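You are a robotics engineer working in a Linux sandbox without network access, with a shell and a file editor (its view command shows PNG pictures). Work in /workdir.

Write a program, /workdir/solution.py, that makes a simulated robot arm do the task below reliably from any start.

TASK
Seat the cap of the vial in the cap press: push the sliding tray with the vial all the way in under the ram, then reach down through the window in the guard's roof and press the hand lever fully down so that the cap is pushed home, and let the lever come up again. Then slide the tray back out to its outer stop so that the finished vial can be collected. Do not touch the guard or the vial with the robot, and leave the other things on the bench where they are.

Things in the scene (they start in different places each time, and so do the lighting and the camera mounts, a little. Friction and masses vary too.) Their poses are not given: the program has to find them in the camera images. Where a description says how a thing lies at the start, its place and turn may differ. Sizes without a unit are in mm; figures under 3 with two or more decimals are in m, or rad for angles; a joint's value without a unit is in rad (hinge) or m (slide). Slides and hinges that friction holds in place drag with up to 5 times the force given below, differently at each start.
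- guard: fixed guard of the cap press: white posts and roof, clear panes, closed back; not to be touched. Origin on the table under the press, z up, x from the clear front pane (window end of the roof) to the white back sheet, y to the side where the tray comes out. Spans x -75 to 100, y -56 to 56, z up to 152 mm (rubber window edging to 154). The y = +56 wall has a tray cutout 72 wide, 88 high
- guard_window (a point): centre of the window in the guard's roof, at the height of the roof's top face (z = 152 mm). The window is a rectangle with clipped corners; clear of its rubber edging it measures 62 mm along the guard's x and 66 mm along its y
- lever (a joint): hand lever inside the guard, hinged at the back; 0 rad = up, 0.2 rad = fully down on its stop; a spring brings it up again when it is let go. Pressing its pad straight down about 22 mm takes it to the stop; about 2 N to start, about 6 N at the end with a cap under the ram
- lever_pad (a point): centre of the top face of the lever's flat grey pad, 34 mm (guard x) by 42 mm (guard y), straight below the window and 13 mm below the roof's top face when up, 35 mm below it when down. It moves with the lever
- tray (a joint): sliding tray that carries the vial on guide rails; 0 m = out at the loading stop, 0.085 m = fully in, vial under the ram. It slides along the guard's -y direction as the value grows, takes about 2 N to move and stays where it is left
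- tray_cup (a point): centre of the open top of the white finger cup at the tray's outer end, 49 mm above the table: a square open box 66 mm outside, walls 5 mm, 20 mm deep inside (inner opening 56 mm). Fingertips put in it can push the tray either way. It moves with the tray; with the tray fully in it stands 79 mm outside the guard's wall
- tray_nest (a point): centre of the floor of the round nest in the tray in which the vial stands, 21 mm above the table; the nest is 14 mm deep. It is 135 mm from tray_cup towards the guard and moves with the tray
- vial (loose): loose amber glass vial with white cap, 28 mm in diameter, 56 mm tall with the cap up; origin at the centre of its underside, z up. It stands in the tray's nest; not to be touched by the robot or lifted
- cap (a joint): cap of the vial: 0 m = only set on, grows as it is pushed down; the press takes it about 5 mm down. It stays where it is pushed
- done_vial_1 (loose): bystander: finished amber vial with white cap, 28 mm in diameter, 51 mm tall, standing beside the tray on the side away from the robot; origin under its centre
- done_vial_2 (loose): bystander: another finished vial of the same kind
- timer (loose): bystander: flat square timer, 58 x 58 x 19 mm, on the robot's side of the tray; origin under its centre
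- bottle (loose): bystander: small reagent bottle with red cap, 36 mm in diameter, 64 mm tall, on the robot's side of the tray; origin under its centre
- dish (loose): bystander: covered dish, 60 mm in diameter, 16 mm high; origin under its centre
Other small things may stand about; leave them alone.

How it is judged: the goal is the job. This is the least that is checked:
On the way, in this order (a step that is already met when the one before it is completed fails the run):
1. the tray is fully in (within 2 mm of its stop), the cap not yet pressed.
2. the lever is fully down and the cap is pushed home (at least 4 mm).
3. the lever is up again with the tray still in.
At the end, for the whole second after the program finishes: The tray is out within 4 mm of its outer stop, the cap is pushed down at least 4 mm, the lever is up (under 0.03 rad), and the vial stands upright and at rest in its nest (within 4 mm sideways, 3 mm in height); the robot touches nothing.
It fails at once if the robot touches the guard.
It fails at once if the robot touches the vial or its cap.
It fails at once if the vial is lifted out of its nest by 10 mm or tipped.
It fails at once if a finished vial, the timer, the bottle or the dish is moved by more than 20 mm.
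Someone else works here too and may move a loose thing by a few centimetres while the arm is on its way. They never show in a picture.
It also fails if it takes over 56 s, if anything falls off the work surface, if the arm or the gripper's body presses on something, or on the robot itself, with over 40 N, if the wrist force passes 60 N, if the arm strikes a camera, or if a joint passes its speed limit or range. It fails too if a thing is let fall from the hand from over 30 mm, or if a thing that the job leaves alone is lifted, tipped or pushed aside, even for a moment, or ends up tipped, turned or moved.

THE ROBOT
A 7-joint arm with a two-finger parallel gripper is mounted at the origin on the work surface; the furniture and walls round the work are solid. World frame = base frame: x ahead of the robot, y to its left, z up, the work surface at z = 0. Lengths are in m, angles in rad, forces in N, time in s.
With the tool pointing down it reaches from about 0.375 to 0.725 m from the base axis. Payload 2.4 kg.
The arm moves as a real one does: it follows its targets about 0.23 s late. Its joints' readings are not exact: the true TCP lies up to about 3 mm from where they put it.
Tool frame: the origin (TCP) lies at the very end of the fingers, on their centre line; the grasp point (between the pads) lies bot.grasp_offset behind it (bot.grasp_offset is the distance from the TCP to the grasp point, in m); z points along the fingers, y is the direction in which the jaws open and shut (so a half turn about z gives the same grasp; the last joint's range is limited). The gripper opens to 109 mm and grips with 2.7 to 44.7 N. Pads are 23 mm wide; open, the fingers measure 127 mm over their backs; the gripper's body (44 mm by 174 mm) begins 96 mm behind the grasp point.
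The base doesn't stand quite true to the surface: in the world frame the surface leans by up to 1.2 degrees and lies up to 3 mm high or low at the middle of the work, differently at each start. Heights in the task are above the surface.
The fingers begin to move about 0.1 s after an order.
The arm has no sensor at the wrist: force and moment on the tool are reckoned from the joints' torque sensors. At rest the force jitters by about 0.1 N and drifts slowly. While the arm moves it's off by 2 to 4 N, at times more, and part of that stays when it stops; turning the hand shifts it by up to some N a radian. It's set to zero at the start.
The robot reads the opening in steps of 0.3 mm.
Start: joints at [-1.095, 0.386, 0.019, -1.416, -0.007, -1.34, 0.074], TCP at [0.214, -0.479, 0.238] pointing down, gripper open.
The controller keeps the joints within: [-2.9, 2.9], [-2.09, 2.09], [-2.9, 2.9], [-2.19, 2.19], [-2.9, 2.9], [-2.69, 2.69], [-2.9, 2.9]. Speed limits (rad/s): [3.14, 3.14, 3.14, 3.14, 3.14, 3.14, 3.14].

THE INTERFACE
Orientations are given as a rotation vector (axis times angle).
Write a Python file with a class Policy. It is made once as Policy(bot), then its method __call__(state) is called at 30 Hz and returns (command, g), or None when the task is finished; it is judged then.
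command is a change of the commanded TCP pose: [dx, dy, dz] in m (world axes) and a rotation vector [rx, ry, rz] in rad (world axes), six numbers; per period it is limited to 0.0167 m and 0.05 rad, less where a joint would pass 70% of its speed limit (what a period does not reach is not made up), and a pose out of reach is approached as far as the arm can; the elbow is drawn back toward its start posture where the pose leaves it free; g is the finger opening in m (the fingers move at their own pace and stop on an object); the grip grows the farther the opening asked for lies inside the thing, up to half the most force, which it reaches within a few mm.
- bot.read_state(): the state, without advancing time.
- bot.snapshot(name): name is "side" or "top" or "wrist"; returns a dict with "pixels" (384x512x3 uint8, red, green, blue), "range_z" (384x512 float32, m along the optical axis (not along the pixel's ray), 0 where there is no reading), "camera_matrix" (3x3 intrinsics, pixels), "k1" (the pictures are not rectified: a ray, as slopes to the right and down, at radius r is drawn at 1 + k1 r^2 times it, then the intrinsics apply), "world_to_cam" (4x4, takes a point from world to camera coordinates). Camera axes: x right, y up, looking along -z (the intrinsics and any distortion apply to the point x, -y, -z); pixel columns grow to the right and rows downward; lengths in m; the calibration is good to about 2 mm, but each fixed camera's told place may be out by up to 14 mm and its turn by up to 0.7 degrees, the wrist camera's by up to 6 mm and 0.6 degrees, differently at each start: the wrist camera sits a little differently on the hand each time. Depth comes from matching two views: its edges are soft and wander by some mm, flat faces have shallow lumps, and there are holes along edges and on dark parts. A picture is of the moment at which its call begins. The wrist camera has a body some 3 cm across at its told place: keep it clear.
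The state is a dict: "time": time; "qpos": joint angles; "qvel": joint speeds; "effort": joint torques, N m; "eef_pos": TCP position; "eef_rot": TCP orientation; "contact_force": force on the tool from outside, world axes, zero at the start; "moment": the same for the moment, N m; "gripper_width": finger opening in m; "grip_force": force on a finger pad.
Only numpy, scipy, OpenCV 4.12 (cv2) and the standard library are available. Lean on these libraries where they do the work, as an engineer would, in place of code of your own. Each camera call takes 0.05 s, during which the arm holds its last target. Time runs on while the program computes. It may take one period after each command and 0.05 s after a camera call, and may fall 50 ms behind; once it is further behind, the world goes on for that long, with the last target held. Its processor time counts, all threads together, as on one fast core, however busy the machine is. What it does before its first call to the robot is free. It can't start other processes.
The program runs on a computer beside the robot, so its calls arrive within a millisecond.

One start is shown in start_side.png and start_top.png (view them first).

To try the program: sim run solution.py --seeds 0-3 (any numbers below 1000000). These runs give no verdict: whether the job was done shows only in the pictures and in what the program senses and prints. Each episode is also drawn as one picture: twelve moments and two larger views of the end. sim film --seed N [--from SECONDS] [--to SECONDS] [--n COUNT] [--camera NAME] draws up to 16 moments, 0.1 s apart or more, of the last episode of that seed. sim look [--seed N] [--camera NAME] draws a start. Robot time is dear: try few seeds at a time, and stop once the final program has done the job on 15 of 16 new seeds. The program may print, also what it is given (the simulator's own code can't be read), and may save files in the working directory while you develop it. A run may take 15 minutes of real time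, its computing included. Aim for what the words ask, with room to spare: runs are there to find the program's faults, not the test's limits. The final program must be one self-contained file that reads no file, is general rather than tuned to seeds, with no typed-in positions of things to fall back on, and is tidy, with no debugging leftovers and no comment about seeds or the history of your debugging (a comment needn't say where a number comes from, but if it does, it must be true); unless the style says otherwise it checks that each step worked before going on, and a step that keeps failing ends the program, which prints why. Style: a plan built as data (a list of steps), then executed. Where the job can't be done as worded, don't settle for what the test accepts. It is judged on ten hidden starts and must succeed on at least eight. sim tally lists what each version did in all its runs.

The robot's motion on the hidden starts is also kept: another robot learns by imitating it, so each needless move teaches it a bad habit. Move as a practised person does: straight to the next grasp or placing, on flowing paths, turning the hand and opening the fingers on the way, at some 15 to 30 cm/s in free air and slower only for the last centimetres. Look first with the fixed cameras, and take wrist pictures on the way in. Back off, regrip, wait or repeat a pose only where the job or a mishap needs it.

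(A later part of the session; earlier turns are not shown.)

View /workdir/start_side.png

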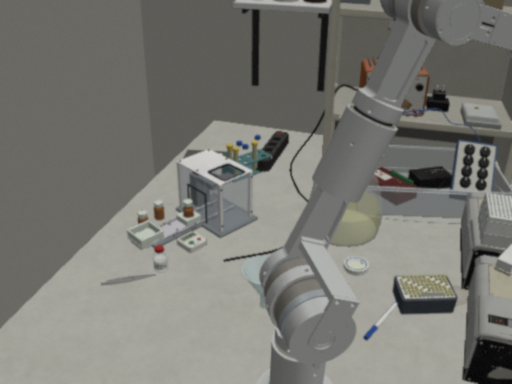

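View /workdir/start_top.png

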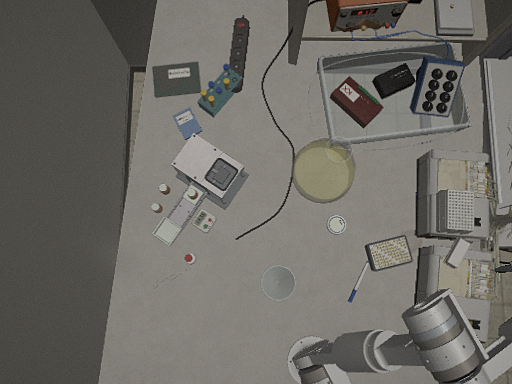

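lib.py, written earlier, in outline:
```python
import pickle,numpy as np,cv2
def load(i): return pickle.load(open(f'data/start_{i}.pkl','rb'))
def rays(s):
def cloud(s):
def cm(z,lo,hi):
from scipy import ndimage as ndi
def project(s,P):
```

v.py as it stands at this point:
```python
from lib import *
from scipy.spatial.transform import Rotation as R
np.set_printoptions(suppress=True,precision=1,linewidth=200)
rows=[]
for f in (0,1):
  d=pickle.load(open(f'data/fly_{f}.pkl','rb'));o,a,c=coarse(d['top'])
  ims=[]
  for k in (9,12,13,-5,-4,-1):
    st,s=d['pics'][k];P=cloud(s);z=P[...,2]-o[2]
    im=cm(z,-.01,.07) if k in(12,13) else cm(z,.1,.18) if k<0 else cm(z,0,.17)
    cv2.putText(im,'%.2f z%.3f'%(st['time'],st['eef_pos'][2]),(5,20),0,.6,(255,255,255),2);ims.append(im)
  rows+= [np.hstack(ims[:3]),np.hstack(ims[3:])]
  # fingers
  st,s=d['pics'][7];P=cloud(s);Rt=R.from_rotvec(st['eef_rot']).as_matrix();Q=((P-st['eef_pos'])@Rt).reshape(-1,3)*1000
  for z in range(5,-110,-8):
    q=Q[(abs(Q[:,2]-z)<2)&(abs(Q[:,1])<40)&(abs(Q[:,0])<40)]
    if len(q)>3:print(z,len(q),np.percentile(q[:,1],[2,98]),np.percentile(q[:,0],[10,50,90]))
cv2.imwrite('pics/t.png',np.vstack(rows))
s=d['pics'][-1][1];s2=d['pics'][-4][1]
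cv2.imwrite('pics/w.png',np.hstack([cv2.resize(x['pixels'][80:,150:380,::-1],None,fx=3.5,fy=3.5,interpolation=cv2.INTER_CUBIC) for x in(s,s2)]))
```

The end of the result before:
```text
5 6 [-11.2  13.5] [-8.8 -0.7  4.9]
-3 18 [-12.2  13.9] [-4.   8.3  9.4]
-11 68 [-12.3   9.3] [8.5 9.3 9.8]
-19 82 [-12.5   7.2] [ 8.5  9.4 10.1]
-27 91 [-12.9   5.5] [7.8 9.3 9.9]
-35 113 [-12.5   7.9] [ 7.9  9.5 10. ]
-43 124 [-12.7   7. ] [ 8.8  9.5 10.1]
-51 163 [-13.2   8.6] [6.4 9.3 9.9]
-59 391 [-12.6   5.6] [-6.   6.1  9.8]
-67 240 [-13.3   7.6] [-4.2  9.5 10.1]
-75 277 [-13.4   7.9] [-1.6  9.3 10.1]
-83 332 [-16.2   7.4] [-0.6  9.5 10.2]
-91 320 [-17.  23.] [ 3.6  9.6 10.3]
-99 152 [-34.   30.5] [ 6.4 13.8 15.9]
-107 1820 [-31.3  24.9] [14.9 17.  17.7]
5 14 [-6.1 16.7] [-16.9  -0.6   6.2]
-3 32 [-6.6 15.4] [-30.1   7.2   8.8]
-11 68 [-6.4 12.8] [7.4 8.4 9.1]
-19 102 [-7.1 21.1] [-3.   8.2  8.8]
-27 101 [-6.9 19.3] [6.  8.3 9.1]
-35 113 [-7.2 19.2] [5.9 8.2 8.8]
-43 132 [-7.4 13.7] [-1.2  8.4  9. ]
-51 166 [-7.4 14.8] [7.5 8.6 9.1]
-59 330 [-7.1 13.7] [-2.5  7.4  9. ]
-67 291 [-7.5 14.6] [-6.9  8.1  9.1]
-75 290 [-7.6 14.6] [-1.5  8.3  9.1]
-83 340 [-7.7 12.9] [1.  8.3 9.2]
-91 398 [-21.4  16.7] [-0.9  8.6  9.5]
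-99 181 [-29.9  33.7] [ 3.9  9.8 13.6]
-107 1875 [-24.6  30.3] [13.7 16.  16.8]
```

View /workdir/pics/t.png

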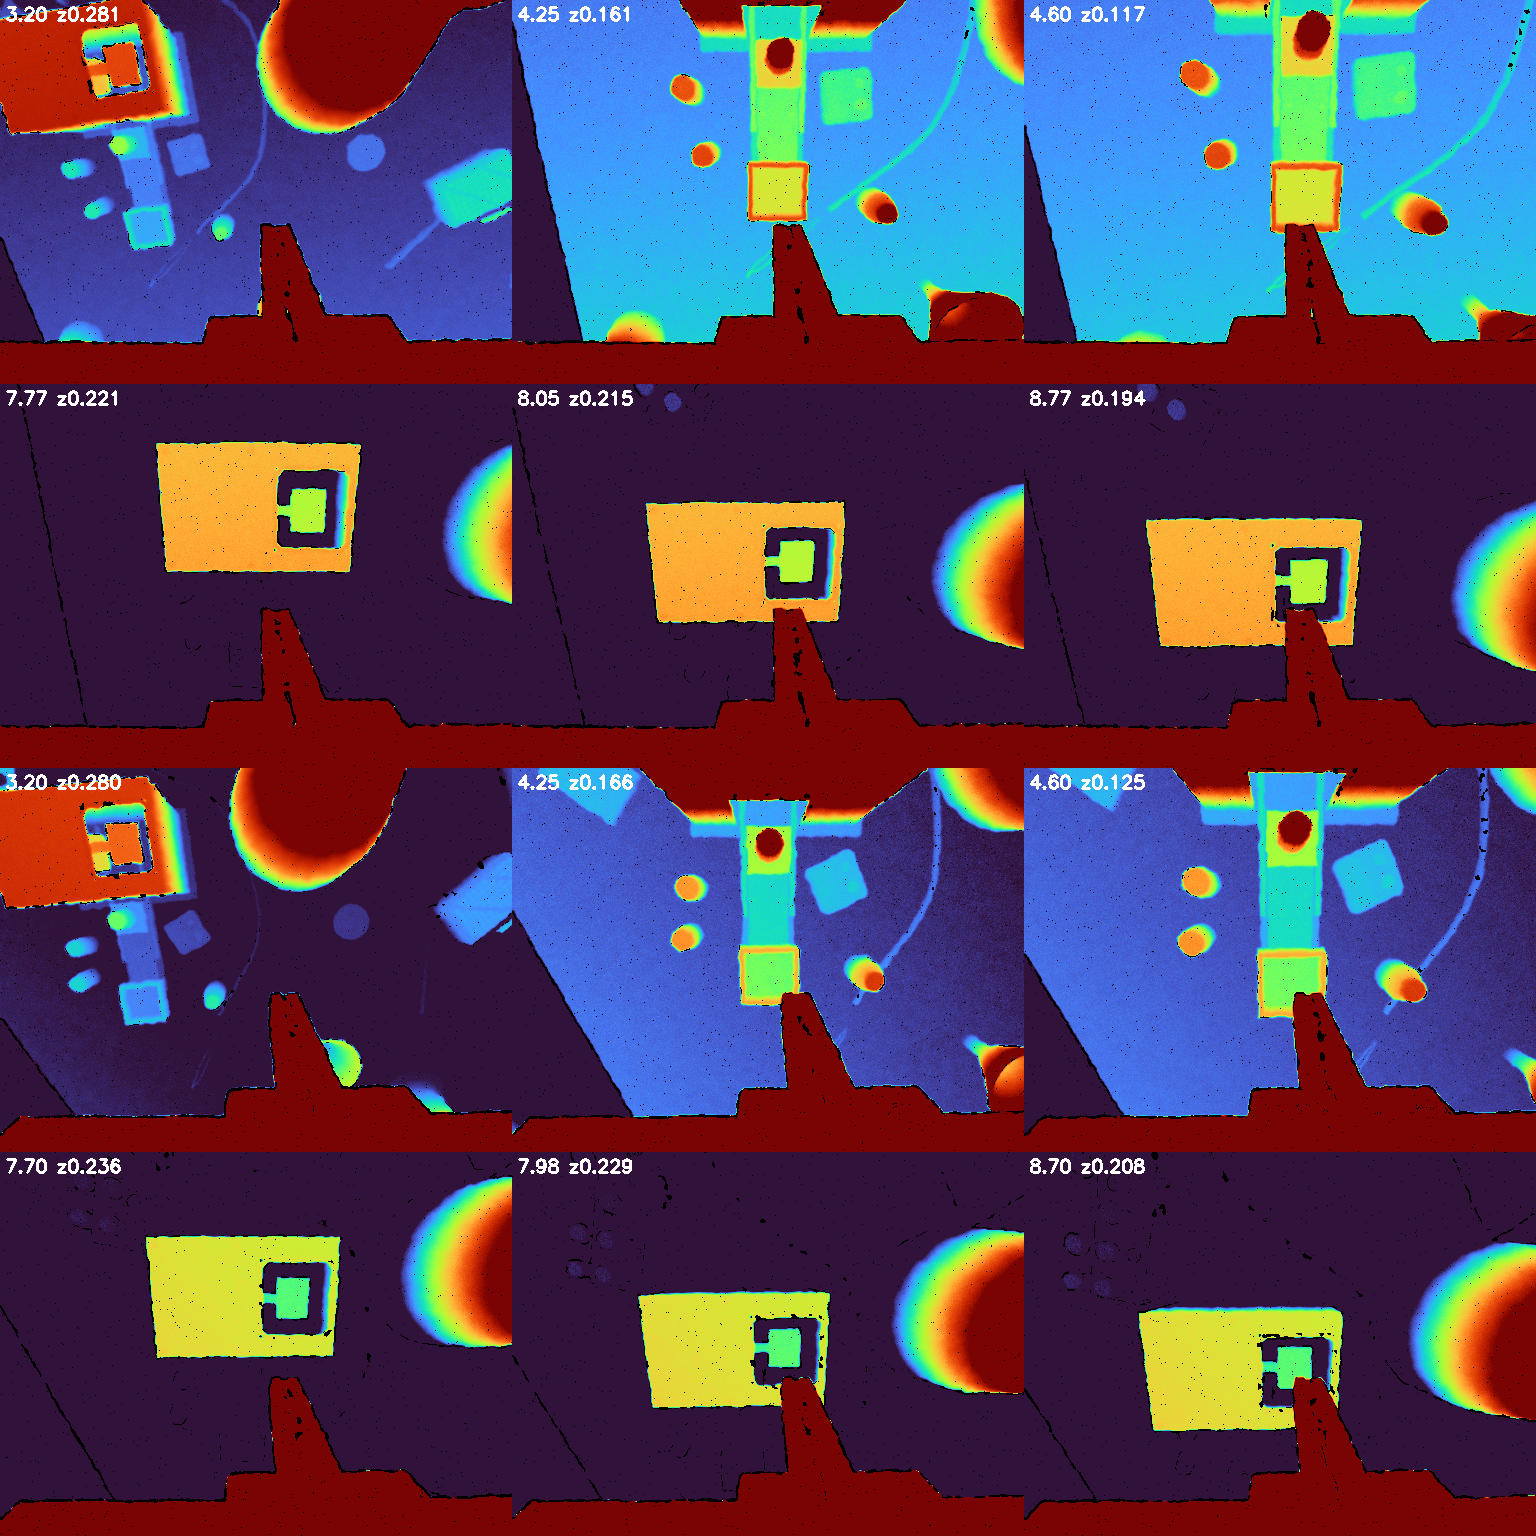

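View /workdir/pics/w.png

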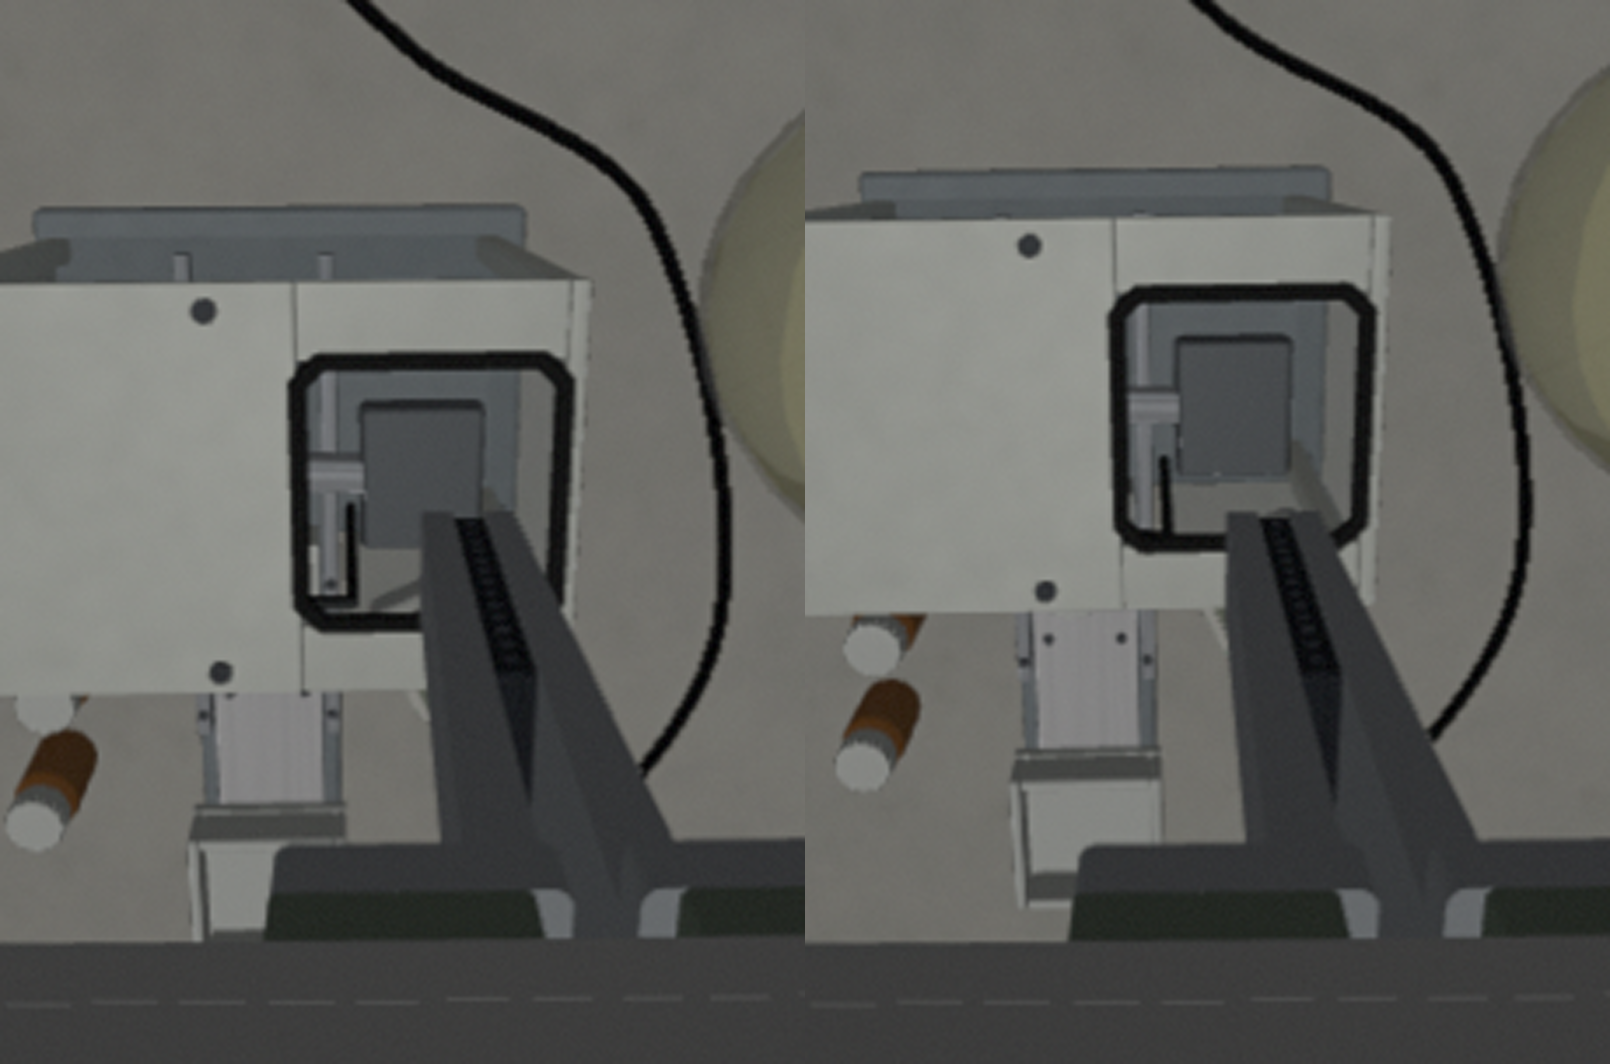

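```bash
cd /workdir; cat > v.py <<'E'
from lib import *
from scipy.spatial.transform import Rotation as R
np.set_printoptions(suppress=True,precision=1,linewidth=200)
ims=[]
L=[(load(i)['state'],load(i)['wrist']) for i in range(12)]+[pickle.load(open(f'data/fly_{f}.pkl','rb'))['pics'][k] for f in(0,1) for k in (6,8,-1)]
for n,(st,s) in enumerate(L):
    P=cloud(s);Rt=R.from_rotvec(st['eef_rot']).as_matrix();Q=((P-st['eef_pos'])@Rt).reshape(-1,3)*1000
    Q=Q[np.isfinite(Q[:,0])&(Q[:,2]<12)]
    b=Q[(Q[:,2]<-113)&(abs(Q[:,1])<70)];bx=np.median(b[:,0])
    e=Q[(abs(Q[:,0]-bx)<1.5)&(abs(Q[:,1])>45)&(abs(Q[:,1])<75)&(Q[:,2]<-90)]
    f=Q[(Q[:,2]>-75)&(Q[:,2]<-10)&(abs(Q[:,0])<25)];fx=np.percentile(f[:,0],80);f=f[abs(f[:,0]-fx)<1.5]
    yy=np.percentile(f[:,1],[2,98])
    t=Q[(abs(Q[:,0]-fx)<1.5)&(Q[:,2]>-30)]
    print(n,'bodyx %.1f edgez %.1f fx %.1f'%(bx,np.percentile(e[:,2],98),fx),'y %.1f w %.1f'%(yy.mean(),yy[1]-yy[0]),'tip %.1f'%np.percentile(t[:,2],99))
    if n in(0,3,12,15):
        im=np.zeros((800,800,3),np.uint8)
        for q in Q:
            u,v=int(100+q[0]*5),int(700+q[2]*5)
            if 0<=u<300 and 0<=v<800:im[v,u]=255
            u=int(550+q[1]*2.5)
            if 300<=u<800 and 0<=v<800:im[v,u]=(0,255,255)
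        im[700]=(0,0,255);im[:,100]=(0,0,255);im[:,550]=(0,0,255);ims.append(im)
cv2.imwrite('pics/t.png',np.vstack([np.hstack(ims[:2]),np.hstack(ims[2:])]))
E
python3 v.py
```

View /workdir/pics/t.png

```text
0 bodyx 19.1 edgez -116.5 fx 8.4 y 3.0 w 126.6 tip -2.4
1 bodyx 17.5 edgez -113.4 fx 6.9 y 1.6 w 127.0 tip -0.2
2 bodyx 20.1 edgez -115.7 fx 9.2 y -3.1 w 126.3 tip -1.8
3 bodyx 23.4 edgez -110.5 fx 12.6 y 1.1 w 127.3 tip 4.5
4 bodyx 22.7 edgez -117.3 fx 11.8 y 1.1 w 126.3 tip -4.2
5 bodyx 22.3 edgez -116.2 fx 11.2 y -0.7 w 127.0 tip -3.2
6 bodyx 20.7 edgez -115.8 fx 9.8 y -1.4 w 126.8 tip -0.4
7 bodyx 26.3 edgez -112.6 fx 15.6 y 2.2 w 126.9 tip 1.1
8 bodyx 22.3 edgez -119.4 fx 11.5 y 2.6 w 126.5 tip -6.5
9 bodyx 21.7 edgez -116.5 fx 11.6 y 3.3 w 126.4 tip 0.4
10 bodyx 17.5 edgez -112.6 fx 6.8 y 2.3 w 126.6 tip -0.4
11 bodyx 19.2 edgez -112.5 fx 8.6 y -3.0 w 125.7 tip -0.0
12 bodyx 20.1 edgez -116.3 fx 9.9 y -3.3 w 18.5 tip -3.7
13 bodyx 20.1 edgez -116.2 fx 9.9 y -3.3 w 18.6 tip -4.0
14 bodyx 20.1 edgez -116.3 fx 9.8 y -3.3 w 18.7 tip -4.0
15 bodyx 19.1 edgez -117.0 fx 8.9 y 2.5 w 18.7 tip -3.3
16 bodyx 19.1 edgez -116.9 fx 8.8 y 2.5 w 18.8 tip -2.3
17 bodyx 19.1 edgez -117.0 fx 8.9 y 2.4 w 19.0 tip 11.2
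```

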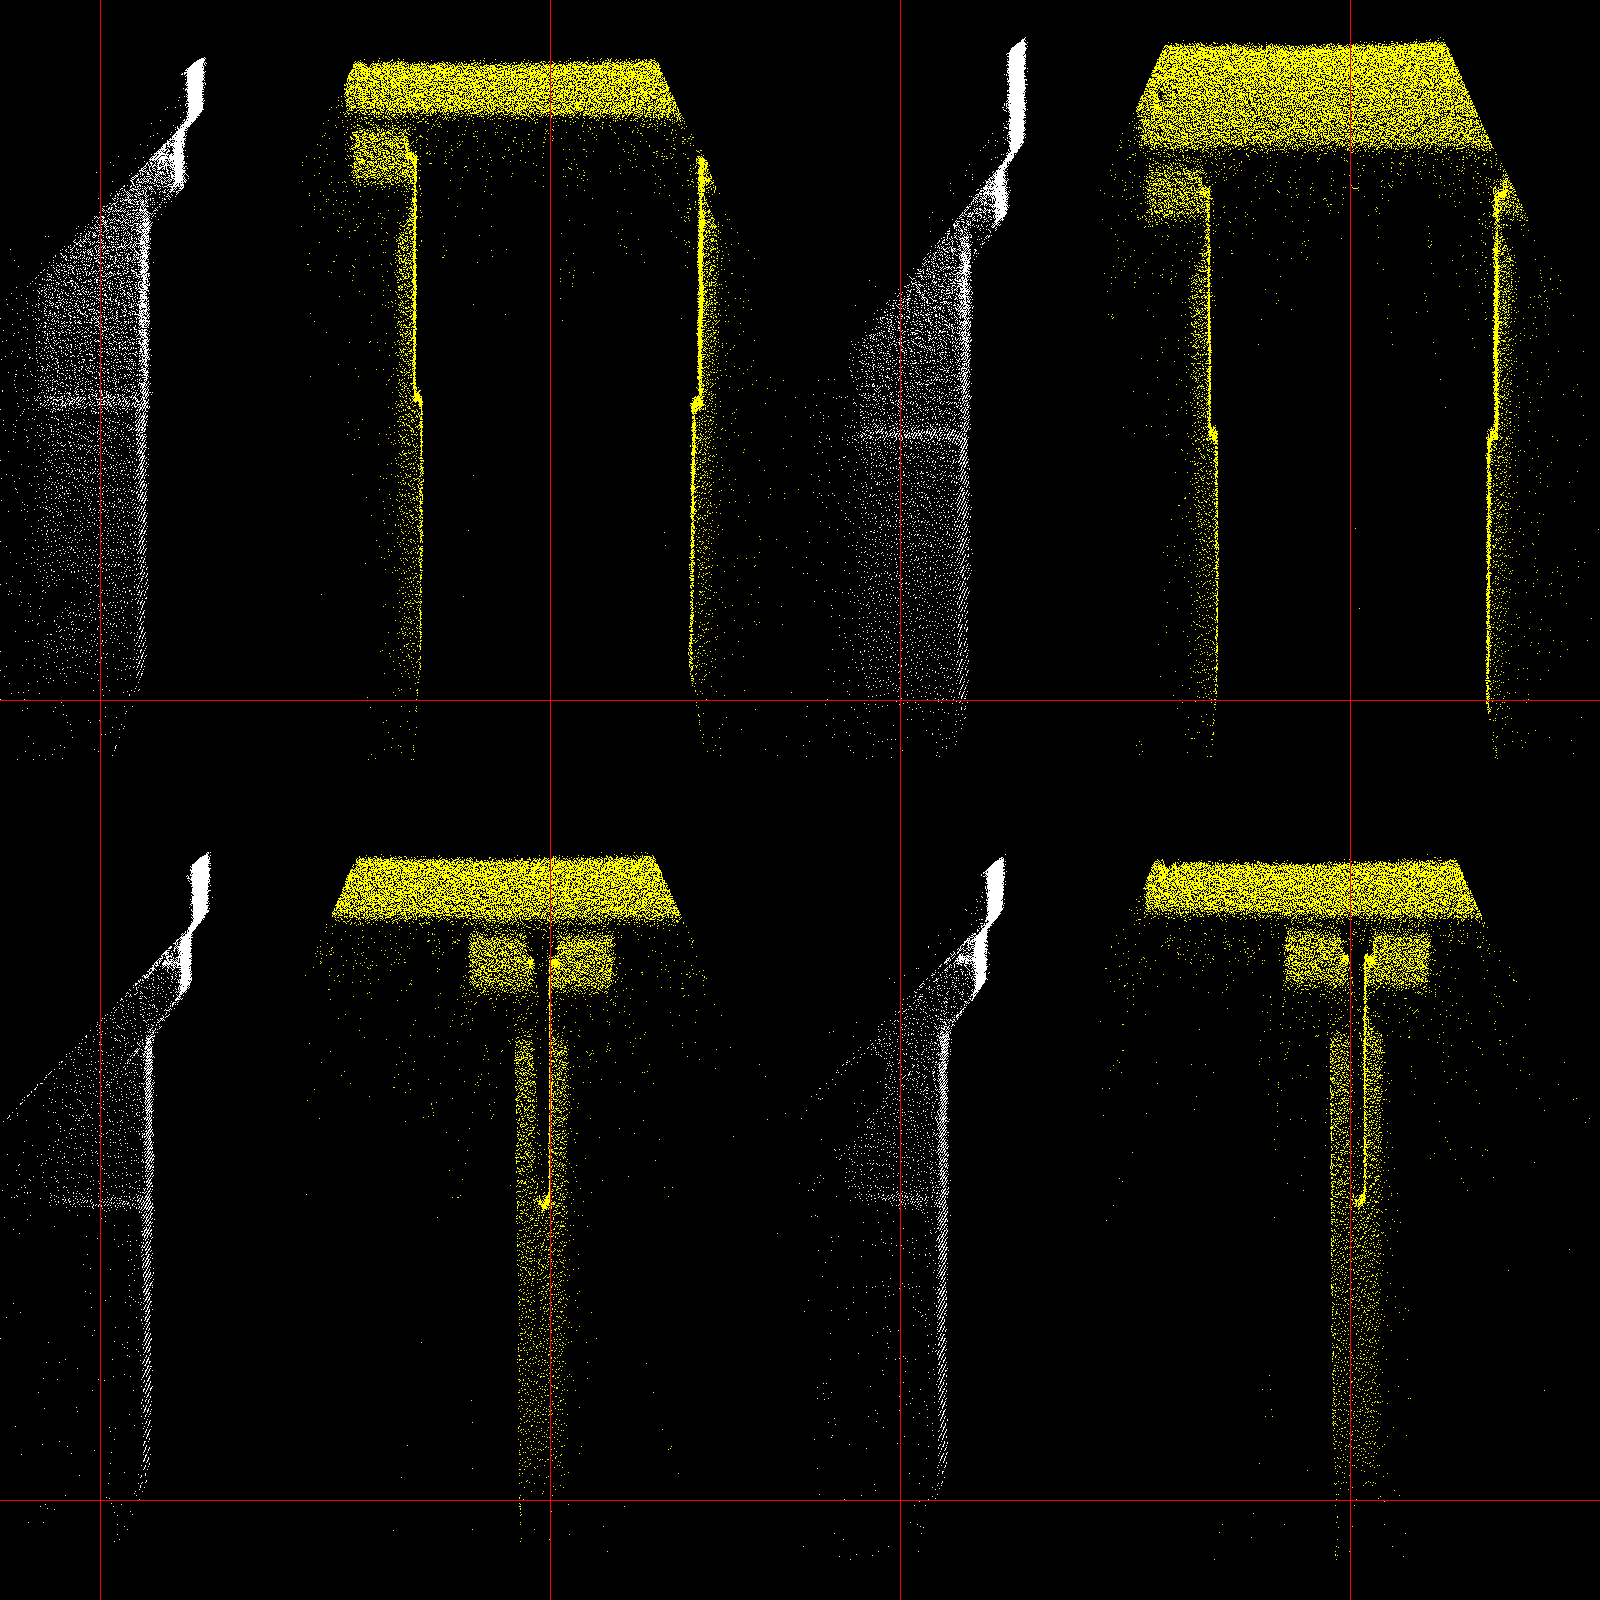

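```bash
cd /workdir; cat > solution.py <<'E'
"""Seat a vial's cap in the cap press: tray in, lever down and up, tray out.

The top camera finds the press; the wrist camera refines the finger cup and the roof window
on the way to them. All the work is done with shut fingers, and every push ends on a stop that
is felt. The job is the list PLAN at the end of the file, which Policy executes step by step.

Lengths are in m. Offsets and directions are along the guard's axes.
"""
from dataclasses import dataclass
from typing import Callable

import cv2
import numpy as np
from scipy import ndimage
from scipy.interpolate import BSpline
from scipy.optimize import least_squares
from scipy.spatial.transform import Rotation

cv2.setNumThreads(1)

# The press.
ROOF_SIZE = np.array([0.175, 0.112])
ROOF_HEIGHT = 0.152
ROOF_TO_WINDOW = np.array([-0.0515, 0.0, 0.0])     # from the roof's centre
WINDOW_TO_CUP = np.array([0.054, 0.220, -0.103])   # with the tray out
EDGING_HALF = np.array([0.033, 0.035])             # centre line of the window's rubber edging
EDGING_RISE = 0.002
PAD_BELOW_ROOF = 0.013
PAD_STROKE = 0.020                                 # at the fingers' edge on the tilted pad
TRAY_STROKE = 0.085
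CUP_HEIGHT = 0.049
CUP_DEPTH = 0.020
CUP_RIM_HALF = np.array([0.0305, 0.0305])          # centre line of the cup's rim
CUP_INNER_HALF = 0.028
CUP_TO_VIAL = np.array([0.0, -0.135, 0.0])
LOOSE_CAP_HEIGHT = 0.077

# The robot.
PERIOD = 1 / 30
LAG = 0.23
MAX_SHIFT, MAX_TURN = 0.016, 0.045                 # per period
INNER_REACH = 0.42
FINGER_HALF_WIDTH = 0.0115
FINGER_LENGTH = 0.107
BODY_EDGE_Z = -0.115                               # tool z at which the wrist camera sees the body end
HAND_IN_GUARD = Rotation.from_matrix([[0, -1, 0], [-1, 0, 0], [0, 0, -1]])  # camera towards the guard

# The motion.
AIR_SPEED = 0.29
ENTRY_SPEED = 0.07
ACCELERATION = 0.7
CREEP_SPEED = 0.012
CREEP_ZONE = 0.004                                 # a stop is felt for from this far before it
STOP_TOLERANCE = 0.008
STOP_FORCE = 8.0                                   # N, on top of the sliding force
FORCE_LIMIT = 40.0                                 # N, in a push
BUMP_FORCE = 15.0                                  # N, in free air
CLEARANCE = 0.05
CUP_DIP = 0.012
CUP_SLACK = CUP_INNER_HALF - FINGER_HALF_WIDTH
TRIES = 3

UP = np.array([0.0, 0.0, 1.0])
OUT = np.array([0.0, 1.0, 0.0])


class StepFailed(Exception):
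    """A step did not work. `redo` names an earlier step from which the plan may be taken up."""

    def __init__(self, why, redo=None):
        super().__init__(why)
        self.redo = redo


class NotSeen(StepFailed):
    """A picture did not show what was looked for; another one may."""


def capped(vector, limit):
    """The vector (or each row of an array), shortened to at most `limit`."""
    length = np.linalg.norm(vector, axis=-1, keepdims=True)
    return vector * np.minimum(1.0, limit / np.maximum(length, 1e-12))


# ---------------------------------------------------------------- perception

class Camera:
    """A camera whose pictures are turned into points in the world."""

    def __init__(self, bot, name):
        self.bot, self.name = bot, name
        self.slopes = None

    def shoot(self):
        """Grey picture, range (NaN in holes), the camera's place and each pixel's ray."""
        shot = self.bot.snapshot(self.name)
        depth = np.where(shot["range_z"] > 0, shot["range_z"], np.nan)
        if self.slopes is None:
            grid = np.indices(depth.shape, np.float32)[::-1].reshape(2, -1).T.copy()
            xy = cv2.undistortPoints(grid[:, None], shot["camera_matrix"], np.array([shot["k1"], 0, 0, 0]))
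            self.slopes = np.dstack([xy.reshape(*depth.shape, 2) * [1, -1], -np.ones(depth.shape)])
        pose = np.linalg.inv(shot["world_to_cam"])
        grey = cv2.cvtColor(shot["pixels"], cv2.COLOR_RGB2GRAY)
        return grey, depth, pose[:3, 3], self.slopes @ pose[:3, :3].T


def fit_surface(points):
    """The work surface as z = a x + b y + c."""
    radius = np.hypot(points[..., 0], points[..., 1])
    near = points[(radius > 0.25) & (radius < 0.8) & (np.abs(points[..., 2]) < 0.05)][::7]
    design = np.column_stack([near[:, :2], np.ones(len(near))])
    keep = np.ones(len(near), bool)
    for tolerance in (0.02, 0.01, 0.006, 0.004, 0.004):
        plane = np.linalg.lstsq(design[keep], near[keep, 2], rcond=None)[0]
        keep = np.abs(design @ plane - near[:, 2]) < tolerance
    return plane


def find_roof(points, heights):
    """Centre (x, y) of the guard's roof and the direction from its window to its back."""
    level = ndimage.binary_opening(ndimage.binary_closing(np.abs(heights - ROOF_HEIGHT) < 0.010))
    labels, _ = ndimage.label(level)
    candidates = []
    for label in np.flatnonzero(np.bincount(labels.ravel())[1:] > 400) + 1:
        xy = points[(labels == label) & (np.abs(heights - ROOF_HEIGHT) < 0.010)][:, :2]
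        centre, size, angle = cv2.minAreaRect(xy.astype(np.float32))
        angle = np.radians(angle + (90 if size[0] < size[1] else 0))
        along = np.array([np.cos(angle), np.sin(angle)])
        along *= np.sign((xy.mean(axis=0) - centre) @ along)  # the window leaves its end emptier
        candidates.append((np.abs(sorted(size, reverse=True) - ROOF_SIZE).max(), np.array(centre), along))
    misfit, centre, along = min(candidates, key=lambda c: c[0], default=(np.inf, None, None))
    if misfit > 0.025:
        raise NotSeen("the guard's roof is not in the top picture")
    return centre, along


def fit_outline(xy, half, what, search=0.045, cell=0.002):
    """Centre and turn of a rectangular outline with half sides `half` among points near the origin."""
    def off_outline(p):
        return (np.abs(p) - half).max(axis=-1)

    count = int((half.max() + search) / cell)
    edges = (np.arange(-count, count + 2) - 0.5) * cell
    seen = np.histogram2d(*xy.T, bins=[edges, edges])[0] > 0
    span = int(half.max() / cell) + 2
    cells = (np.moveaxis(np.indices((2 * span + 1,) * 2), 0, -1) - span) * cell
    outline = np.abs(off_outline(cells)) < cell
    cover = cv2.filter2D(seen.astype(np.float32), -1, (outline / outline.sum()).astype(np.float32),
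                         borderType=cv2.BORDER_CONSTANT)
    if cover.max() < 0.45:
        raise NotSeen(f"{what} is not in the wrist picture")
    guess = (np.array(np.unravel_index(cover.argmax(), cover.shape)) - count) * cell
    near = xy[np.abs(off_outline(xy - guess)) < 0.006]

    def residuals(pose):
        cos, sin = np.cos(pose[2]), np.sin(pose[2])
        return off_outline((near - pose[:2]) @ np.array([[cos, -sin], [sin, cos]]))

    pose = least_squares(residuals, [*guess, 0.0], loss="soft_l1", f_scale=0.002, max_nfev=12,
                         x_scale=[1, 1, 30]).x
    return pose[:2], pose[2]


def face_level(points, half, expected, band, what):
    """Height of a level face that lies within `half` of the origin and `band` of `expected`."""
    inside = (np.abs(points[..., :2]) < half).all(axis=-1) & (np.abs(points[..., 2] - expected) < band)
    if inside.sum() < 30:
        raise NotSeen(f"{what} is not in the wrist picture")
    return np.median(points[inside, 2])


class Scene:
    """What is known of the press: its axes and the places "cup" and "window", in the world."""

    def __init__(self, bot):
        self.top, self.wrist = Camera(bot, "top"), Camera(bot, "wrist")
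        self.axes = None
        self.places = {}
        self.obstacles = None
        self.wrist_error = np.zeros(3)
        self.tray = 0.0
        self.cap_height = LOOSE_CAP_HEIGHT

    def at(self, place, offset=(0, 0, 0)):
        return self.places[place] + self.axes.apply(offset)

    def survey(self):
        """Find the press and whatever stands on the bench with the top camera."""
        _, depth, eye, rays = self.top.shoot()
        points = eye + rays * depth[..., None]
        a, b, c = fit_surface(points)
        heights = points[..., 2] - (a * points[..., 0] + b * points[..., 1] + c)
        centre, along = find_roof(points, heights)
        self.axes = Rotation.align_vectors([[-a, -b, 1], [*along, 0]], [UP, [1, 0, 0]], [np.inf, 1])[0]
        roof = np.array([*centre, a * centre[0] + b * centre[1] + c + ROOF_HEIGHT])
        self.places["window"] = roof + self.axes.apply(ROOF_TO_WINDOW)
        self.places["cup"] = self.at("window", WINDOW_TO_CUP)
        spread = cv2.morphologyEx(np.nan_to_num(depth), cv2.MORPH_GRADIENT, np.ones((3, 3), np.uint8))
        self.obstacles = points[(spread < 0.03) & (heights > 0.05) & (heights < 0.4)]  # the arm is higher

    def calibrate_wrist(self, position, rotation):
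        """Measure how far the wrist camera sees the hand from where it is. The arm must be at rest."""
        _, depth, eye, rays = self.wrist.shoot()
        near = depth < 0.22
        x, y, z = ((eye - position + rays[near] * depth[near, None]) @ rotation.as_matrix()).T
        fingers = (z > -0.075) & (z < -0.01) & (np.abs(x) < 0.025) & (np.abs(y) < 0.08)
        body = (z < -FINGER_LENGTH) & (np.abs(y) < 0.045)
        if fingers.sum() < 200 or body.sum() < 200:
            raise NotSeen("the hand is not in the wrist picture")
        finger_x = np.percentile(x[fingers], 80)
        finger_y = np.percentile(y[fingers & (np.abs(x - finger_x) < 0.0015)], [2, 98]).mean()
        body_face = (np.abs(x - np.median(x[body])) < 0.0015) & (np.abs(y) < 0.04) & (z < -0.09)
        error = [finger_x - FINGER_HALF_WIDTH, finger_y, np.percentile(z[body_face], 98) - BODY_EDGE_Z]
        self.wrist_error = np.clip(error, -0.008, 0.008)

    def view(self, place):
        """A wrist picture in the guard's axes about `place`: grey, points, camera's place, rays."""
        grey, depth, eye, rays = self.wrist.shoot()
        eye = self.axes.inv().apply(eye - self.places[place]) - HAND_IN_GUARD.apply(self.wrist_error)
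        rays = rays @ self.axes.as_matrix()
        return grey, eye + rays * depth[..., None], eye, rays

    def see_cup(self):
        """The cup's offset and turn from where it is believed to be, and the points about it."""
        points = self.view("cup")[1].reshape(-1, 3)
        points = points[(np.abs(points[:, 0]) < 0.09) & (np.abs(points[:, 1]) < 0.19)]
        top = face_level(points, 0.09, -CUP_HEIGHT, 0.028, "the bench") + CUP_HEIGHT
        rim = points[np.abs(points[:, 2] - top + 0.001) < 0.007]
        xy, turn = fit_outline(rim[:, :2], CUP_RIM_HALF, "the finger cup")
        points = points - [*xy, top]
        floor = face_level(points, 0.02, -CUP_DEPTH, 0.008, "the cup's floor")
        return np.array([*xy, top + floor + CUP_DEPTH]), turn, points - (floor + CUP_DEPTH) * UP

    def see_window(self):
        """The window's offset from where it is believed to be, and the pad's depth below it."""
        grey, points, eye, rays = self.view("window")
        roof = face_level(points, 0.06, 0.0, 0.012, "the roof")
        on_roof = (np.abs(points[..., 2] - roof) < 0.003) & (np.abs(points[..., :2]) < 0.06).all(axis=-1)
        hand = ndimage.binary_dilation(points[..., 2] > roof + 0.02, iterations=3)
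        dark = rays[(grey < 0.3 * np.median(grey[on_roof])) & ~hand]
        edging = eye + dark * (roof + EDGING_RISE - eye[2]) / dark[:, 2:]
        xy, _ = fit_outline(edging[:, :2], EDGING_HALF, "the window", search=0.025)
        offset = np.array([*xy, roof])
        return offset, -face_level(points - offset, 0.015, -0.024, 0.02, "the lever's pad")

    def find_press_by_cup(self):
        """Correct the whole press's pose by the cup."""
        offset, turn, _ = self.see_cup()
        self.places["cup"] = self.at("cup", offset)
        self.axes = self.axes * Rotation.from_rotvec(turn * UP)
        self.places["window"] = self.at("cup", self.tray * OUT - WINDOW_TO_CUP)

    def find_window(self):
        self.places["window"] = self.at("window", self.see_window()[0])

    def check_tray_in(self):
        offset = self.see_cup()[0]
        self.places["cup"] = self.at("cup", offset)
        if offset[1] > 0.004:
            self.tray -= offset[1]
            raise StepFailed(f"the tray stands {offset[1] * 1000:.0f} mm short of its inner stop", "into the cup")

    def check_lever_up(self):
        if self.see_window()[1] > PAD_BELOW_ROOF + 0.003:
            raise StepFailed("the lever has not come up", "onto the lever")

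    def check_finished(self):
        offset, _, points = self.see_cup()
        if offset[1] < -0.004:
            self.places["cup"] = self.at("cup", offset)
            self.tray -= offset[1]
            raise StepFailed(f"the tray stands {-offset[1] * 1000:.0f} mm short of its outer stop", "back into the cup")
        cap = CUP_HEIGHT + face_level(points - CUP_TO_VIAL, 0.009, 0.025, 0.012, "the vial's cap")
        if cap > LOOSE_CAP_HEIGHT - 0.0025:
            raise StepFailed("the cap is not seated", "into the cup")


# ---------------------------------------------------------------- motion

class Arm:
    """The latest state and the commanded pose."""

    def __init__(self, state):
        self.state = state
        self.target = np.array(state["eef_pos"])
        self.rotation = Rotation.from_rotvec(state["eef_rot"])

    @property
    def position(self):
        return np.asarray(self.state["eef_pos"])

    @property
    def force(self):
        return np.asarray(self.state["contact_force"])

    def command(self, target, rotation=None):
        """One period's command towards a pose, with the fingers shut."""
        shift = capped(target - self.target, MAX_SHIFT)
        turn = np.zeros(3) if rotation is None else capped((rotation * self.rotation.inv()).as_rotvec(), MAX_TURN)
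        self.target = self.target + shift
        self.rotation = Rotation.from_rotvec(turn) * self.rotation
        return np.concatenate([shift, turn]), 0.0


def spline_weights(count, parameters):
    """Weights of the `count` control points of a clamped B-spline at each parameter in [0, 1]."""
    degree = min(3, count - 1)
    knots = np.pad(np.linspace(0, 1, count - degree + 1), degree, mode="edge")
    return BSpline.design_matrix(np.clip(parameters, 0, 1), knots, degree).toarray()


def schedule(controls, end_speed):
    """For each period along a spline: the control points' weights and the distance covered."""
    parameters = np.linspace(0, 1, 240)
    steps = np.diff(spline_weights(len(controls), parameters) @ controls, axis=0)
    lengths = np.maximum(np.linalg.norm(steps, axis=1), 1e-9)
    distance = np.concatenate([[0], np.cumsum(lengths)])
    bend = np.linalg.norm(np.diff(steps / lengths[:, None], axis=0), axis=1) / lengths[1:]
    speed = np.clip(np.sqrt(ACCELERATION / (np.pad(bend, 1, mode="edge") + 1e-9)), 0.03, AIR_SPEED)
    speed[distance > distance[-1] - 0.025] = np.minimum(speed, ENTRY_SPEED)[distance > distance[-1] - 0.025]
    speed[[0, -1]] = 0.01, end_speed
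    speed = np.sqrt(np.min(speed ** 2 + 2 * ACCELERATION * np.abs(distance - distance[:, None]), axis=1))
    times = np.concatenate([[0], np.cumsum(2 * lengths / (speed[1:] + speed[:-1]))])
    ticks = np.linspace(0, times[-1], int(np.ceil(times[-1] / PERIOD)) + 1)[1:]
    return spline_weights(len(controls), np.interp(ticks, times, parameters)), np.interp(ticks, times, distance)


def route_over(scene, start, goal):
    """Control points from start to goal: straight up, across above the guard, straight down."""
    up = scene.axes.apply(UP)
    level = scene.at("window", (CLEARANCE + 0.015) * UP)

    def above(point, drop):
        return point + max((level - point) @ up - drop, 0.0) * up

    return np.array([start, above(start, 0.045), above(start, 0), above(goal, 0), above(goal, 0.045), goal])


def route_round(scene, start, goal):
    """Control points from afar to goal: round the base, above the things on the bench, then down."""
    via = start + np.array([[0.08], [0.3], [0.55], [0.8]]) * (goal - start)
    via[:, :2] *= np.maximum(1, INNER_REACH / np.linalg.norm(via[:, :2], axis=1, keepdims=True))
    controls = np.vstack([start, via, goal, goal, goal])
    track = spline_weights(len(controls), np.linspace(0, 0.8, 30)) @ controls[:, :2]
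    gap = np.linalg.norm(scene.obstacles[:, None, :2] - track, axis=2).min(axis=1)
    needed = np.where(gap < 0.09, scene.obstacles[:, 2], scene.obstacles[:, 2] - FINGER_LENGTH)[gap < 0.14]
    cruise = max(start[2], needed.max(initial=0) + CLEARANCE)
    controls[1:5, 2] = cruise
    controls[5, 2] = (cruise + goal[2]) / 2 + 0.04
    controls[6, 2] = goal[2] + 0.07
    return controls


def route_straight(scene, start, goal):
    """Control points from start straight up, then on to goal."""
    return np.array([start, start + scene.axes.apply(CLEARANCE * UP), goal])


# ---------------------------------------------------------------- kinds of step

@dataclass
class Survey:
    """Look at the bench and at the hand before moving."""
    name: str

    def run(self, scene, arm):
        scene.survey()
        scene.calibrate_wrist(arm.position, arm.rotation)
        yield arm.command(arm.target)


@dataclass
class Look:
    """A wrist picture `at` this far along a move; negative counts back from its end."""
    action: Callable
    at: float


@dataclass
class Move:
    """Carry the fingertips along a route to `offset` from `place`, looking on the way."""
    name: str
    route: Callable
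    place: str
    offset: np.ndarray
    looks: tuple
    end_speed: float = 0.04

    def run(self, scene, arm):
        start, start_rotation = arm.target, arm.rotation
        goal = scene.at(self.place, self.offset)
        controls = self.route(scene, start, goal)
        weights, covered = schedule(controls, self.end_speed)
        total = covered[-1]
        follows_goal = np.arange(len(controls)) >= len(controls) - 3
        correction = np.zeros(3)
        looks = [(look.at % total, look.action) for look in self.looks]
        for weight, distance in zip(weights, covered):
            if looks and distance >= looks[0][0]:
                yield from self.look(looks.pop(0)[1], scene, arm)
            correction += capped(0.25 * (scene.at(self.place, self.offset) - goal - correction), 0.002)
            share = np.sin(np.pi / 2 * min(1.0, distance / (0.7 * total))) ** 2
            turn = (scene.axes * HAND_IN_GUARD * start_rotation.inv()).as_rotvec()
            yield arm.command(weight @ controls + weight @ follows_goal * correction,
                              Rotation.from_rotvec(share * turn) * start_rotation)
            if distance > 0.04 and np.linalg.norm(arm.force) > BUMP_FORCE:
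                arm.target = arm.position
                raise StepFailed("the hand bumped into something")

    @staticmethod
    def look(action, scene, arm):
        """Act on a picture; should it not show the thing, halt and take others."""
        for attempt in range(1, TRIES + 1):
            try:
                return action(scene)
            except NotSeen:
                if attempt == TRIES:
                    raise
            for _ in range(5):
                yield arm.command(arm.target)


@dataclass
class Push:
    """Push along `direction` until the stop is felt, which is due `travel` on from `place`."""
    name: str
    place: str
    direction: np.ndarray
    travel: Callable
    speed: float
    tray: float = None

    def run(self, scene, arm):
        direction = scene.axes.apply(self.direction)
        stop = scene.places[self.place] @ direction + self.travel(scene)
        idle = arm.force
        speed, loads, sliding = 0.0, [], None
        while True:
            load = (idle - arm.force) @ direction
            short = stop - arm.position @ direction
            loads.append(load)
            if sliding is None and short < CREEP_ZONE:
                sliding = np.median(loads[-6:])
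            if sliding is not None and load > sliding + STOP_FORCE:
                break
            if load > FORCE_LIMIT or short < -STOP_TOLERANCE:
                raise StepFailed(f"{load:.0f} N at {short * 1000:.0f} mm before the stop")
            ahead = stop - CREEP_ZONE - arm.target @ direction
            braking = np.sqrt(ACCELERATION * max(ahead, 0.0))
            speed = min(speed + ACCELERATION * PERIOD, self.speed, max(braking, CREEP_SPEED))
            yield arm.command(arm.target + speed * PERIOD * direction)
        if self.tray is not None:
            moved = (arm.position - scene.places["cup"]) @ direction - CUP_SLACK
            scene.places["cup"] = scene.places["cup"] + moved * direction
            scene.tray = self.tray
        back = (arm.target - arm.position) @ direction + 0.001
        yield arm.command(arm.target - back * direction)


# ---------------------------------------------------------------- the plan

PLAN = [
    Survey("find the press"),
    Move("into the cup", route_round, "cup", -CUP_DIP * UP,
         looks=(Look(Scene.find_press_by_cup, -0.27), Look(Scene.find_press_by_cup, -0.09))),
    Push("tray in", "cup", -OUT, lambda scene: CUP_SLACK + TRAY_STROKE - scene.tray, 0.12, tray=TRAY_STROKE),
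    Move("onto the lever", route_over, "window", -(PAD_BELOW_ROOF - 0.003) * UP,
         looks=(Look(Scene.check_tray_in, 0.13), Look(Scene.find_window, -0.10))),
    Push("lever down", "window", -UP, lambda scene: PAD_BELOW_ROOF + PAD_STROKE, 0.05),
    Move("back into the cup", route_over, "cup", -CUP_DIP * UP,
         looks=(Look(Scene.check_lever_up, 0.13),)),
    Push("tray out", "cup", OUT, lambda scene: CUP_SLACK + scene.tray, 0.12, tray=0.0),
    Move("clear of the tray", route_straight, "cup", np.array([0.0, 0.0, 0.11]),
         looks=(Look(Scene.check_finished, -0.001),), end_speed=0.01),
]


class Policy:
    def __init__(self, bot):
        self.scene = Scene(bot)
        self.arm = None
        self.commands = self.execute(PLAN)

    def __call__(self, state):
        if self.arm is None:
            self.arm = Arm(state)
        self.arm.state = state
        return next(self.commands, None)

    def execute(self, plan):
        for step in plan:
            try:
                yield from step.run(self.scene, self.arm)
            except StepFailed as failure:
                print(f"Giving up at '{step.name}': {failure}")
                return
E
cat > off.py <<'E'
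import pickle,time,numpy as np,solution as S
from lib import load
from scipy.spatial.transform import Rotation as R
np.set_printoptions(suppress=True,precision=1,linewidth=200)
class B:
    def snapshot(s,n):return s.d[n]
b=B()
for i in range(12):
    b.d=load(i);sc=S.Scene(b);t=time.process_time();sc.survey();t1=time.process_time();st=b.d['state']
    sc.calibrate_wrist(st['eef_pos'],R.from_rotvec(st['eef_rot']));t2=time.process_time()
    c=S.route_round(sc,st['eef_pos'],sc.at('cup'));w,d=S.schedule(c,.04);t3=time.process_time()
    print(i,sc.places['window']*1e3,sc.axes.as_euler('xyz',degrees=True),sc.wrist_error*1e3,'cruise %.3f T %.2f L %.2f rmin %.3f'%(c[2,2],len(d)/30,d[-1],np.linalg.norm((w@c)[:,:2],axis=1).min()),np.diff([t,t1,t2,t3])*1e3)
for f in(0,1):
    d=pickle.load(open(f'data/fly_{f}.pkl','rb'));b.d={'top':d['top'],'wrist':d['pics'][0][1]};sc=S.Scene(b);sc.survey()
    st=d['pics'][0][0];sc.calibrate_wrist(st['eef_pos'],R.from_rotvec(st['eef_rot']));print(sc.wrist_error*1e3)
    for st,s in d['pics'][7:]:
        b.d['wrist']=s;o='%.2f %s'%(st['time'],sc.axes.inv().apply(st['eef_pos']-sc.places['cup'])*1e3)
        t=time.process_time()
        try:
            a,tu,p=sc.see_cup();o+=' cup %s %.2f'%(a*1e3,np.degrees(tu));o+=' (%.0fms)'%((time.process_time()-t)*1e3)
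            o+=' cap %.1f'%(49+1e3*S.face_level(p-S.CUP_TO_VIAL,.009,.025,.012,''))
        except S.NotSeen as e:pass
        t=time.process_time()
        try:a,pd=sc.see_window();o+=' win %s pad %.1f (%.0fms)'%(a*1e3,pd*1e3,(time.process_time()-t)*1e3)
        except S.NotSeen as e:pass
        print(o)
E
OMP_NUM_THREADS=1 python3 off.py
```

```text
0 [631.  161.9 158.8] [ 0.4 -0.4 62.7] [-3.1  3.  -1.9] cruise 0.320 T 4.10 L 1.02 rmin 0.400 [260.4  64.4 695.4]
1 [559.3 212.6 166.8] [ 0.2 -1.  55.9] [-4.6  1.6  0.6] cruise 0.237 T 4.13 L 1.00 rmin 0.393 [73.3 33.1 74.2]
2 [603. 226. 144.] [ 1.1 -0.3 83.6] [-2.3 -3.1 -1.3] cruise 0.337 T 4.20 L 1.05 rmin 0.398 [70.4 33.6 71.7]
3 [512.2 233.5 143.1] [ 0.6  0.6 56.6] [1.1 1.1 3.9] cruise 0.330 T 4.47 L 1.13 rmin 0.389 [ 74.4  64.  125.3]
4 [536.9 265.5 156.3] [-1.  -0.  76.2] [ 0.3  1.1 -2.8] cruise 0.237 T 4.13 L 1.01 rmin 0.390 [126.4  48.7 120.2]
5 [627.  142.3 152.8] [-0.9 -0.9 83.5] [-0.3 -0.7 -1.7] cruise 0.401 T 4.27 L 1.07 rmin 0.403 [118.1  56.8  79.9]
6 [570.6 205.2 157.9] [ 0.3  0.3 79.4] [-1.7 -1.4 -1.6] cruise 0.352 T 4.23 L 1.06 rmin 0.397 [69.8 36.8 78. ]
7 [541.9 222.8 145.1] [ 0.5 -0.9 62.2] [4.1 2.2 1.5] cruise 0.362 T 4.53 L 1.15 rmin 0.392 [67.4 34.  81.5]
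8 [507.8 224.4 154.8] [ 0.4  0.5 57.7] [-0.   2.6 -4.6] cruise 0.420 T 4.87 L 1.24 rmin 0.389 [66.2 32.7 84.5]
9 [642.  161.6 152.1] [ 0.5  0.7 80.1] [ 0.1  3.3 -2.1] cruise 0.333 T 4.00 L 0.99 rmin 0.402 [ 67.6  32.9 101.8]
10 [506.9 246.2 150.8] [-0.2  0.5 71.6] [-4.7  2.3  1.6] cruise 0.254 T 4.17 L 1.02 rmin 0.389 [69.4 32.9 73.8]
11 [625.6 156.7 149.2] [ 1.3 -0.3 58. ] [-2.9 -3.   2.1] cruise 0.434 T 4.73 L 1.20 rmin 0.400 [ 70.7  33.1 103.3]
[-2.3 -3.  -1.3]
2.50 [-410.1  -71.4  249.2] cup [-13.5 -14.1   5.1] 0.31 (92ms) cap 75.9
2.85 [-306.2  -77.9  247.5] cup [-13.  -13.    4.5] 0.36 (45ms) cap 75.7 win [-13.6 -12.8   2.8] pad 12.3 (130ms)
3.20 [-205.9  -67.2  237.8] cup [-13.3 -12.4   3.3] -0.40 (45ms) cap 76.2 win [-13.8 -11.3   2.3] pad 12.6 (86ms)
3.55 [-119.1  -43.8  210.7] cup [-14.  -12.4   2.5] -0.04 (48ms) cap 76.4
3.90 [-52.9 -20.6 167.7] cup [-13.9 -12.1   2. ] 0.65 (61ms) cap 76.6
4.25 [-14.9  -5.4 115.6] cup [-13.7 -12.8   1.9] 0.05 (61ms) cap 76.7
4.60 [-2.5 -1.1 71.7] cup [-14.  -13.    1.8] 0.21 (63ms) cap 76.6
4.95 [-1.2 -1.4 51.1] cup [-13.9 -13.3   1.7] 0.26 (63ms) cap 76.7
5.30 [-2.1 -0.3 47.6] cup [-14.  -13.    1.7] 0.57 (66ms) cap 76.7
5.42 [-1.4 -0.5 47.8] cup [-13.7 -13.2   1.7] 0.40 (61ms) cap 76.6
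5.50 [-0.5 -0.1 47.9] cup [-13.8 -13.3   1.7] -0.21 (66ms) cap 76.7
5.95 [  1.3 -43.8  48.9] cup [-13.7 -13.5   2.2] 0.42 (56ms) cap 76.3
6.43 [  0.5 -59.4  49.4] cup [-13.7 -13.4   2.7] 0.60 (38ms) cap 76.0
6.55 [ -0.2 -60.2  49.4] cup [-13.6 -13.7   2.8] 0.78 (37ms) cap 75.8
6.63 [ -0.5 -60.5  49.4] cup [-13.6 -13.8   2.3] 0.59 (39ms) cap 76.3
6.85 [ -1.1 -60.6  51.3] cup [-13.6 -13.6   2.4] 0.83 (40ms) cap 76.3
7.17 [ -1.6 -66.5  89.7] cup [-14.1 -13.7   3.5] 0.58 (32ms) cap 75.2
7.45 [ -9.7 -94.4 141.1]
7.77 [ -30.  -154.6  178.7] cup [-14.8 -13.4   2.9] -0.88 (28ms) cap 76.5
8.05 [ -50.8 -203.5  173.8] win [-12.8 -12.9   2.2] pad 12.5 (45ms)
8.37 [ -53.9 -217.2  155.5] win [-13.  -13.6   2.3] pad 12.6 (46ms)
8.65 [ -53.5 -218.4  153. ] win [-13.  -13.6   2.3] pad 12.6 (46ms)
8.77 [ -53.1 -218.4  152.8] win [-13.  -13.5   2.3] pad 12.6 (51ms)
[-3.1  3.  -1.8]
2.50 [-392.2 -131.8  237.6] cup [ 3.3  8.4 -2.8] 1.01 (34ms) cap 76.0
2.85 [-291.8 -105.4  235.1] cup [ 2.8  9.  -3.5] 0.58 (55ms) cap 76.2 win [ 0.3  9.1 -4.9] pad 13.3 (78ms)
3.20 [-199.5  -67.9  224.2] cup [ 2.4  8.2 -5. ] 0.54 (60ms) cap 75.9 win [ 0.3  9.3 -6.2] pad 13.2 (79ms)
3.55 [-116.9  -35.8  199.3] cup [ 1.4  8.1 -6.3] 1.46 (58ms) cap 76.5 win [ 0.4  9.3 -7. ] pad 13.4 (82ms)
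3.90 [-50.7 -13.5 158. ] cup [ 1.   7.8 -7.2] 0.28 (58ms) cap 76.8
4.25 [-14.9  -4.4 107.8] cup [ 1.   7.4 -7.5] 0.86 (64ms) cap 76.7
4.60 [-5.7 -0.8 67.2] cup [ 0.7  6.8 -7.5] 0.70 (66ms) cap 76.9
4.95 [-4.7 -0.4 51.9] cup [ 0.8  6.9 -7.6] 0.03 (59ms) cap 76.9
5.30 [-5.7  0.6 49.7] cup [ 0.7  6.8 -7.5] 0.52 (68ms) cap 76.9
5.38 [-4.8  0.9 49.9] cup [ 0.7  6.8 -7.6] 0.26 (70ms) cap 76.9
5.47 [-3.6  1.9 50. ] cup [ 0.7  6.9 -7.5] 0.20 (66ms) cap 77.0
5.88 [ -3.1 -38.9  50.5] cup [ 0.3  6.3 -7.2] 1.66 (56ms) cap 76.6
6.40 [ -3.3 -58.6  50.7] cup [ 0.4  6.5 -7.1] 0.78 (56ms) cap 76.6
6.48 [ -3.7 -59.2  50.7] cup [ 0.4  6.5 -7.1] 0.17 (56ms) cap 76.6
6.57 [ -4.  -59.5  50.7] cup [ 0.3  6.4 -7.1] 0.65 (59ms) cap 76.6
6.78 [ -4.8 -59.7  52.7] cup [ 0.2  6.5 -7.1] 0.51 (52ms) cap 76.6
7.10 [ -5.8 -65.1  90.9] cup [ 0.8  6.7 -7. ] 0.97 (54ms) cap 76.6 win [ 1.2  8.6 -7.7] pad 13.3 (92ms)
7.38 [-14.5 -93.2 141.2] cup [ 0.4  6.9 -6.9] 0.98 (56ms) cap 76.6 win [ 1.3  8.3 -7.7] pad 13.3 (86ms)
7.70 [ -33.7 -154.2  179.3] cup [ 1.9  7.7 -6.4] 0.24 (45ms) cap 76.5 win [ 1.4  7.6 -7.3] pad 13.2 (88ms)
7.98 [ -53.1 -204.1  173.4] cup [ 1.9  7.2 -5.7] 0.34 (47ms) win [ 1.2  6.8 -6.9] pad 13.1 (83ms)
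8.30 [ -56.  -218.6  156.2] win [ 0.9  6.6 -6.8] pad 13.2 (93ms)
8.58 [ -55.1 -217.8  153. ] win [ 0.9  6.4 -6.8] pad 13.2 (84ms)
8.70 [ -56.5 -218.5  152.7] win [ 0.9  6.5 -6.8] pad 13.3 (97ms)
```

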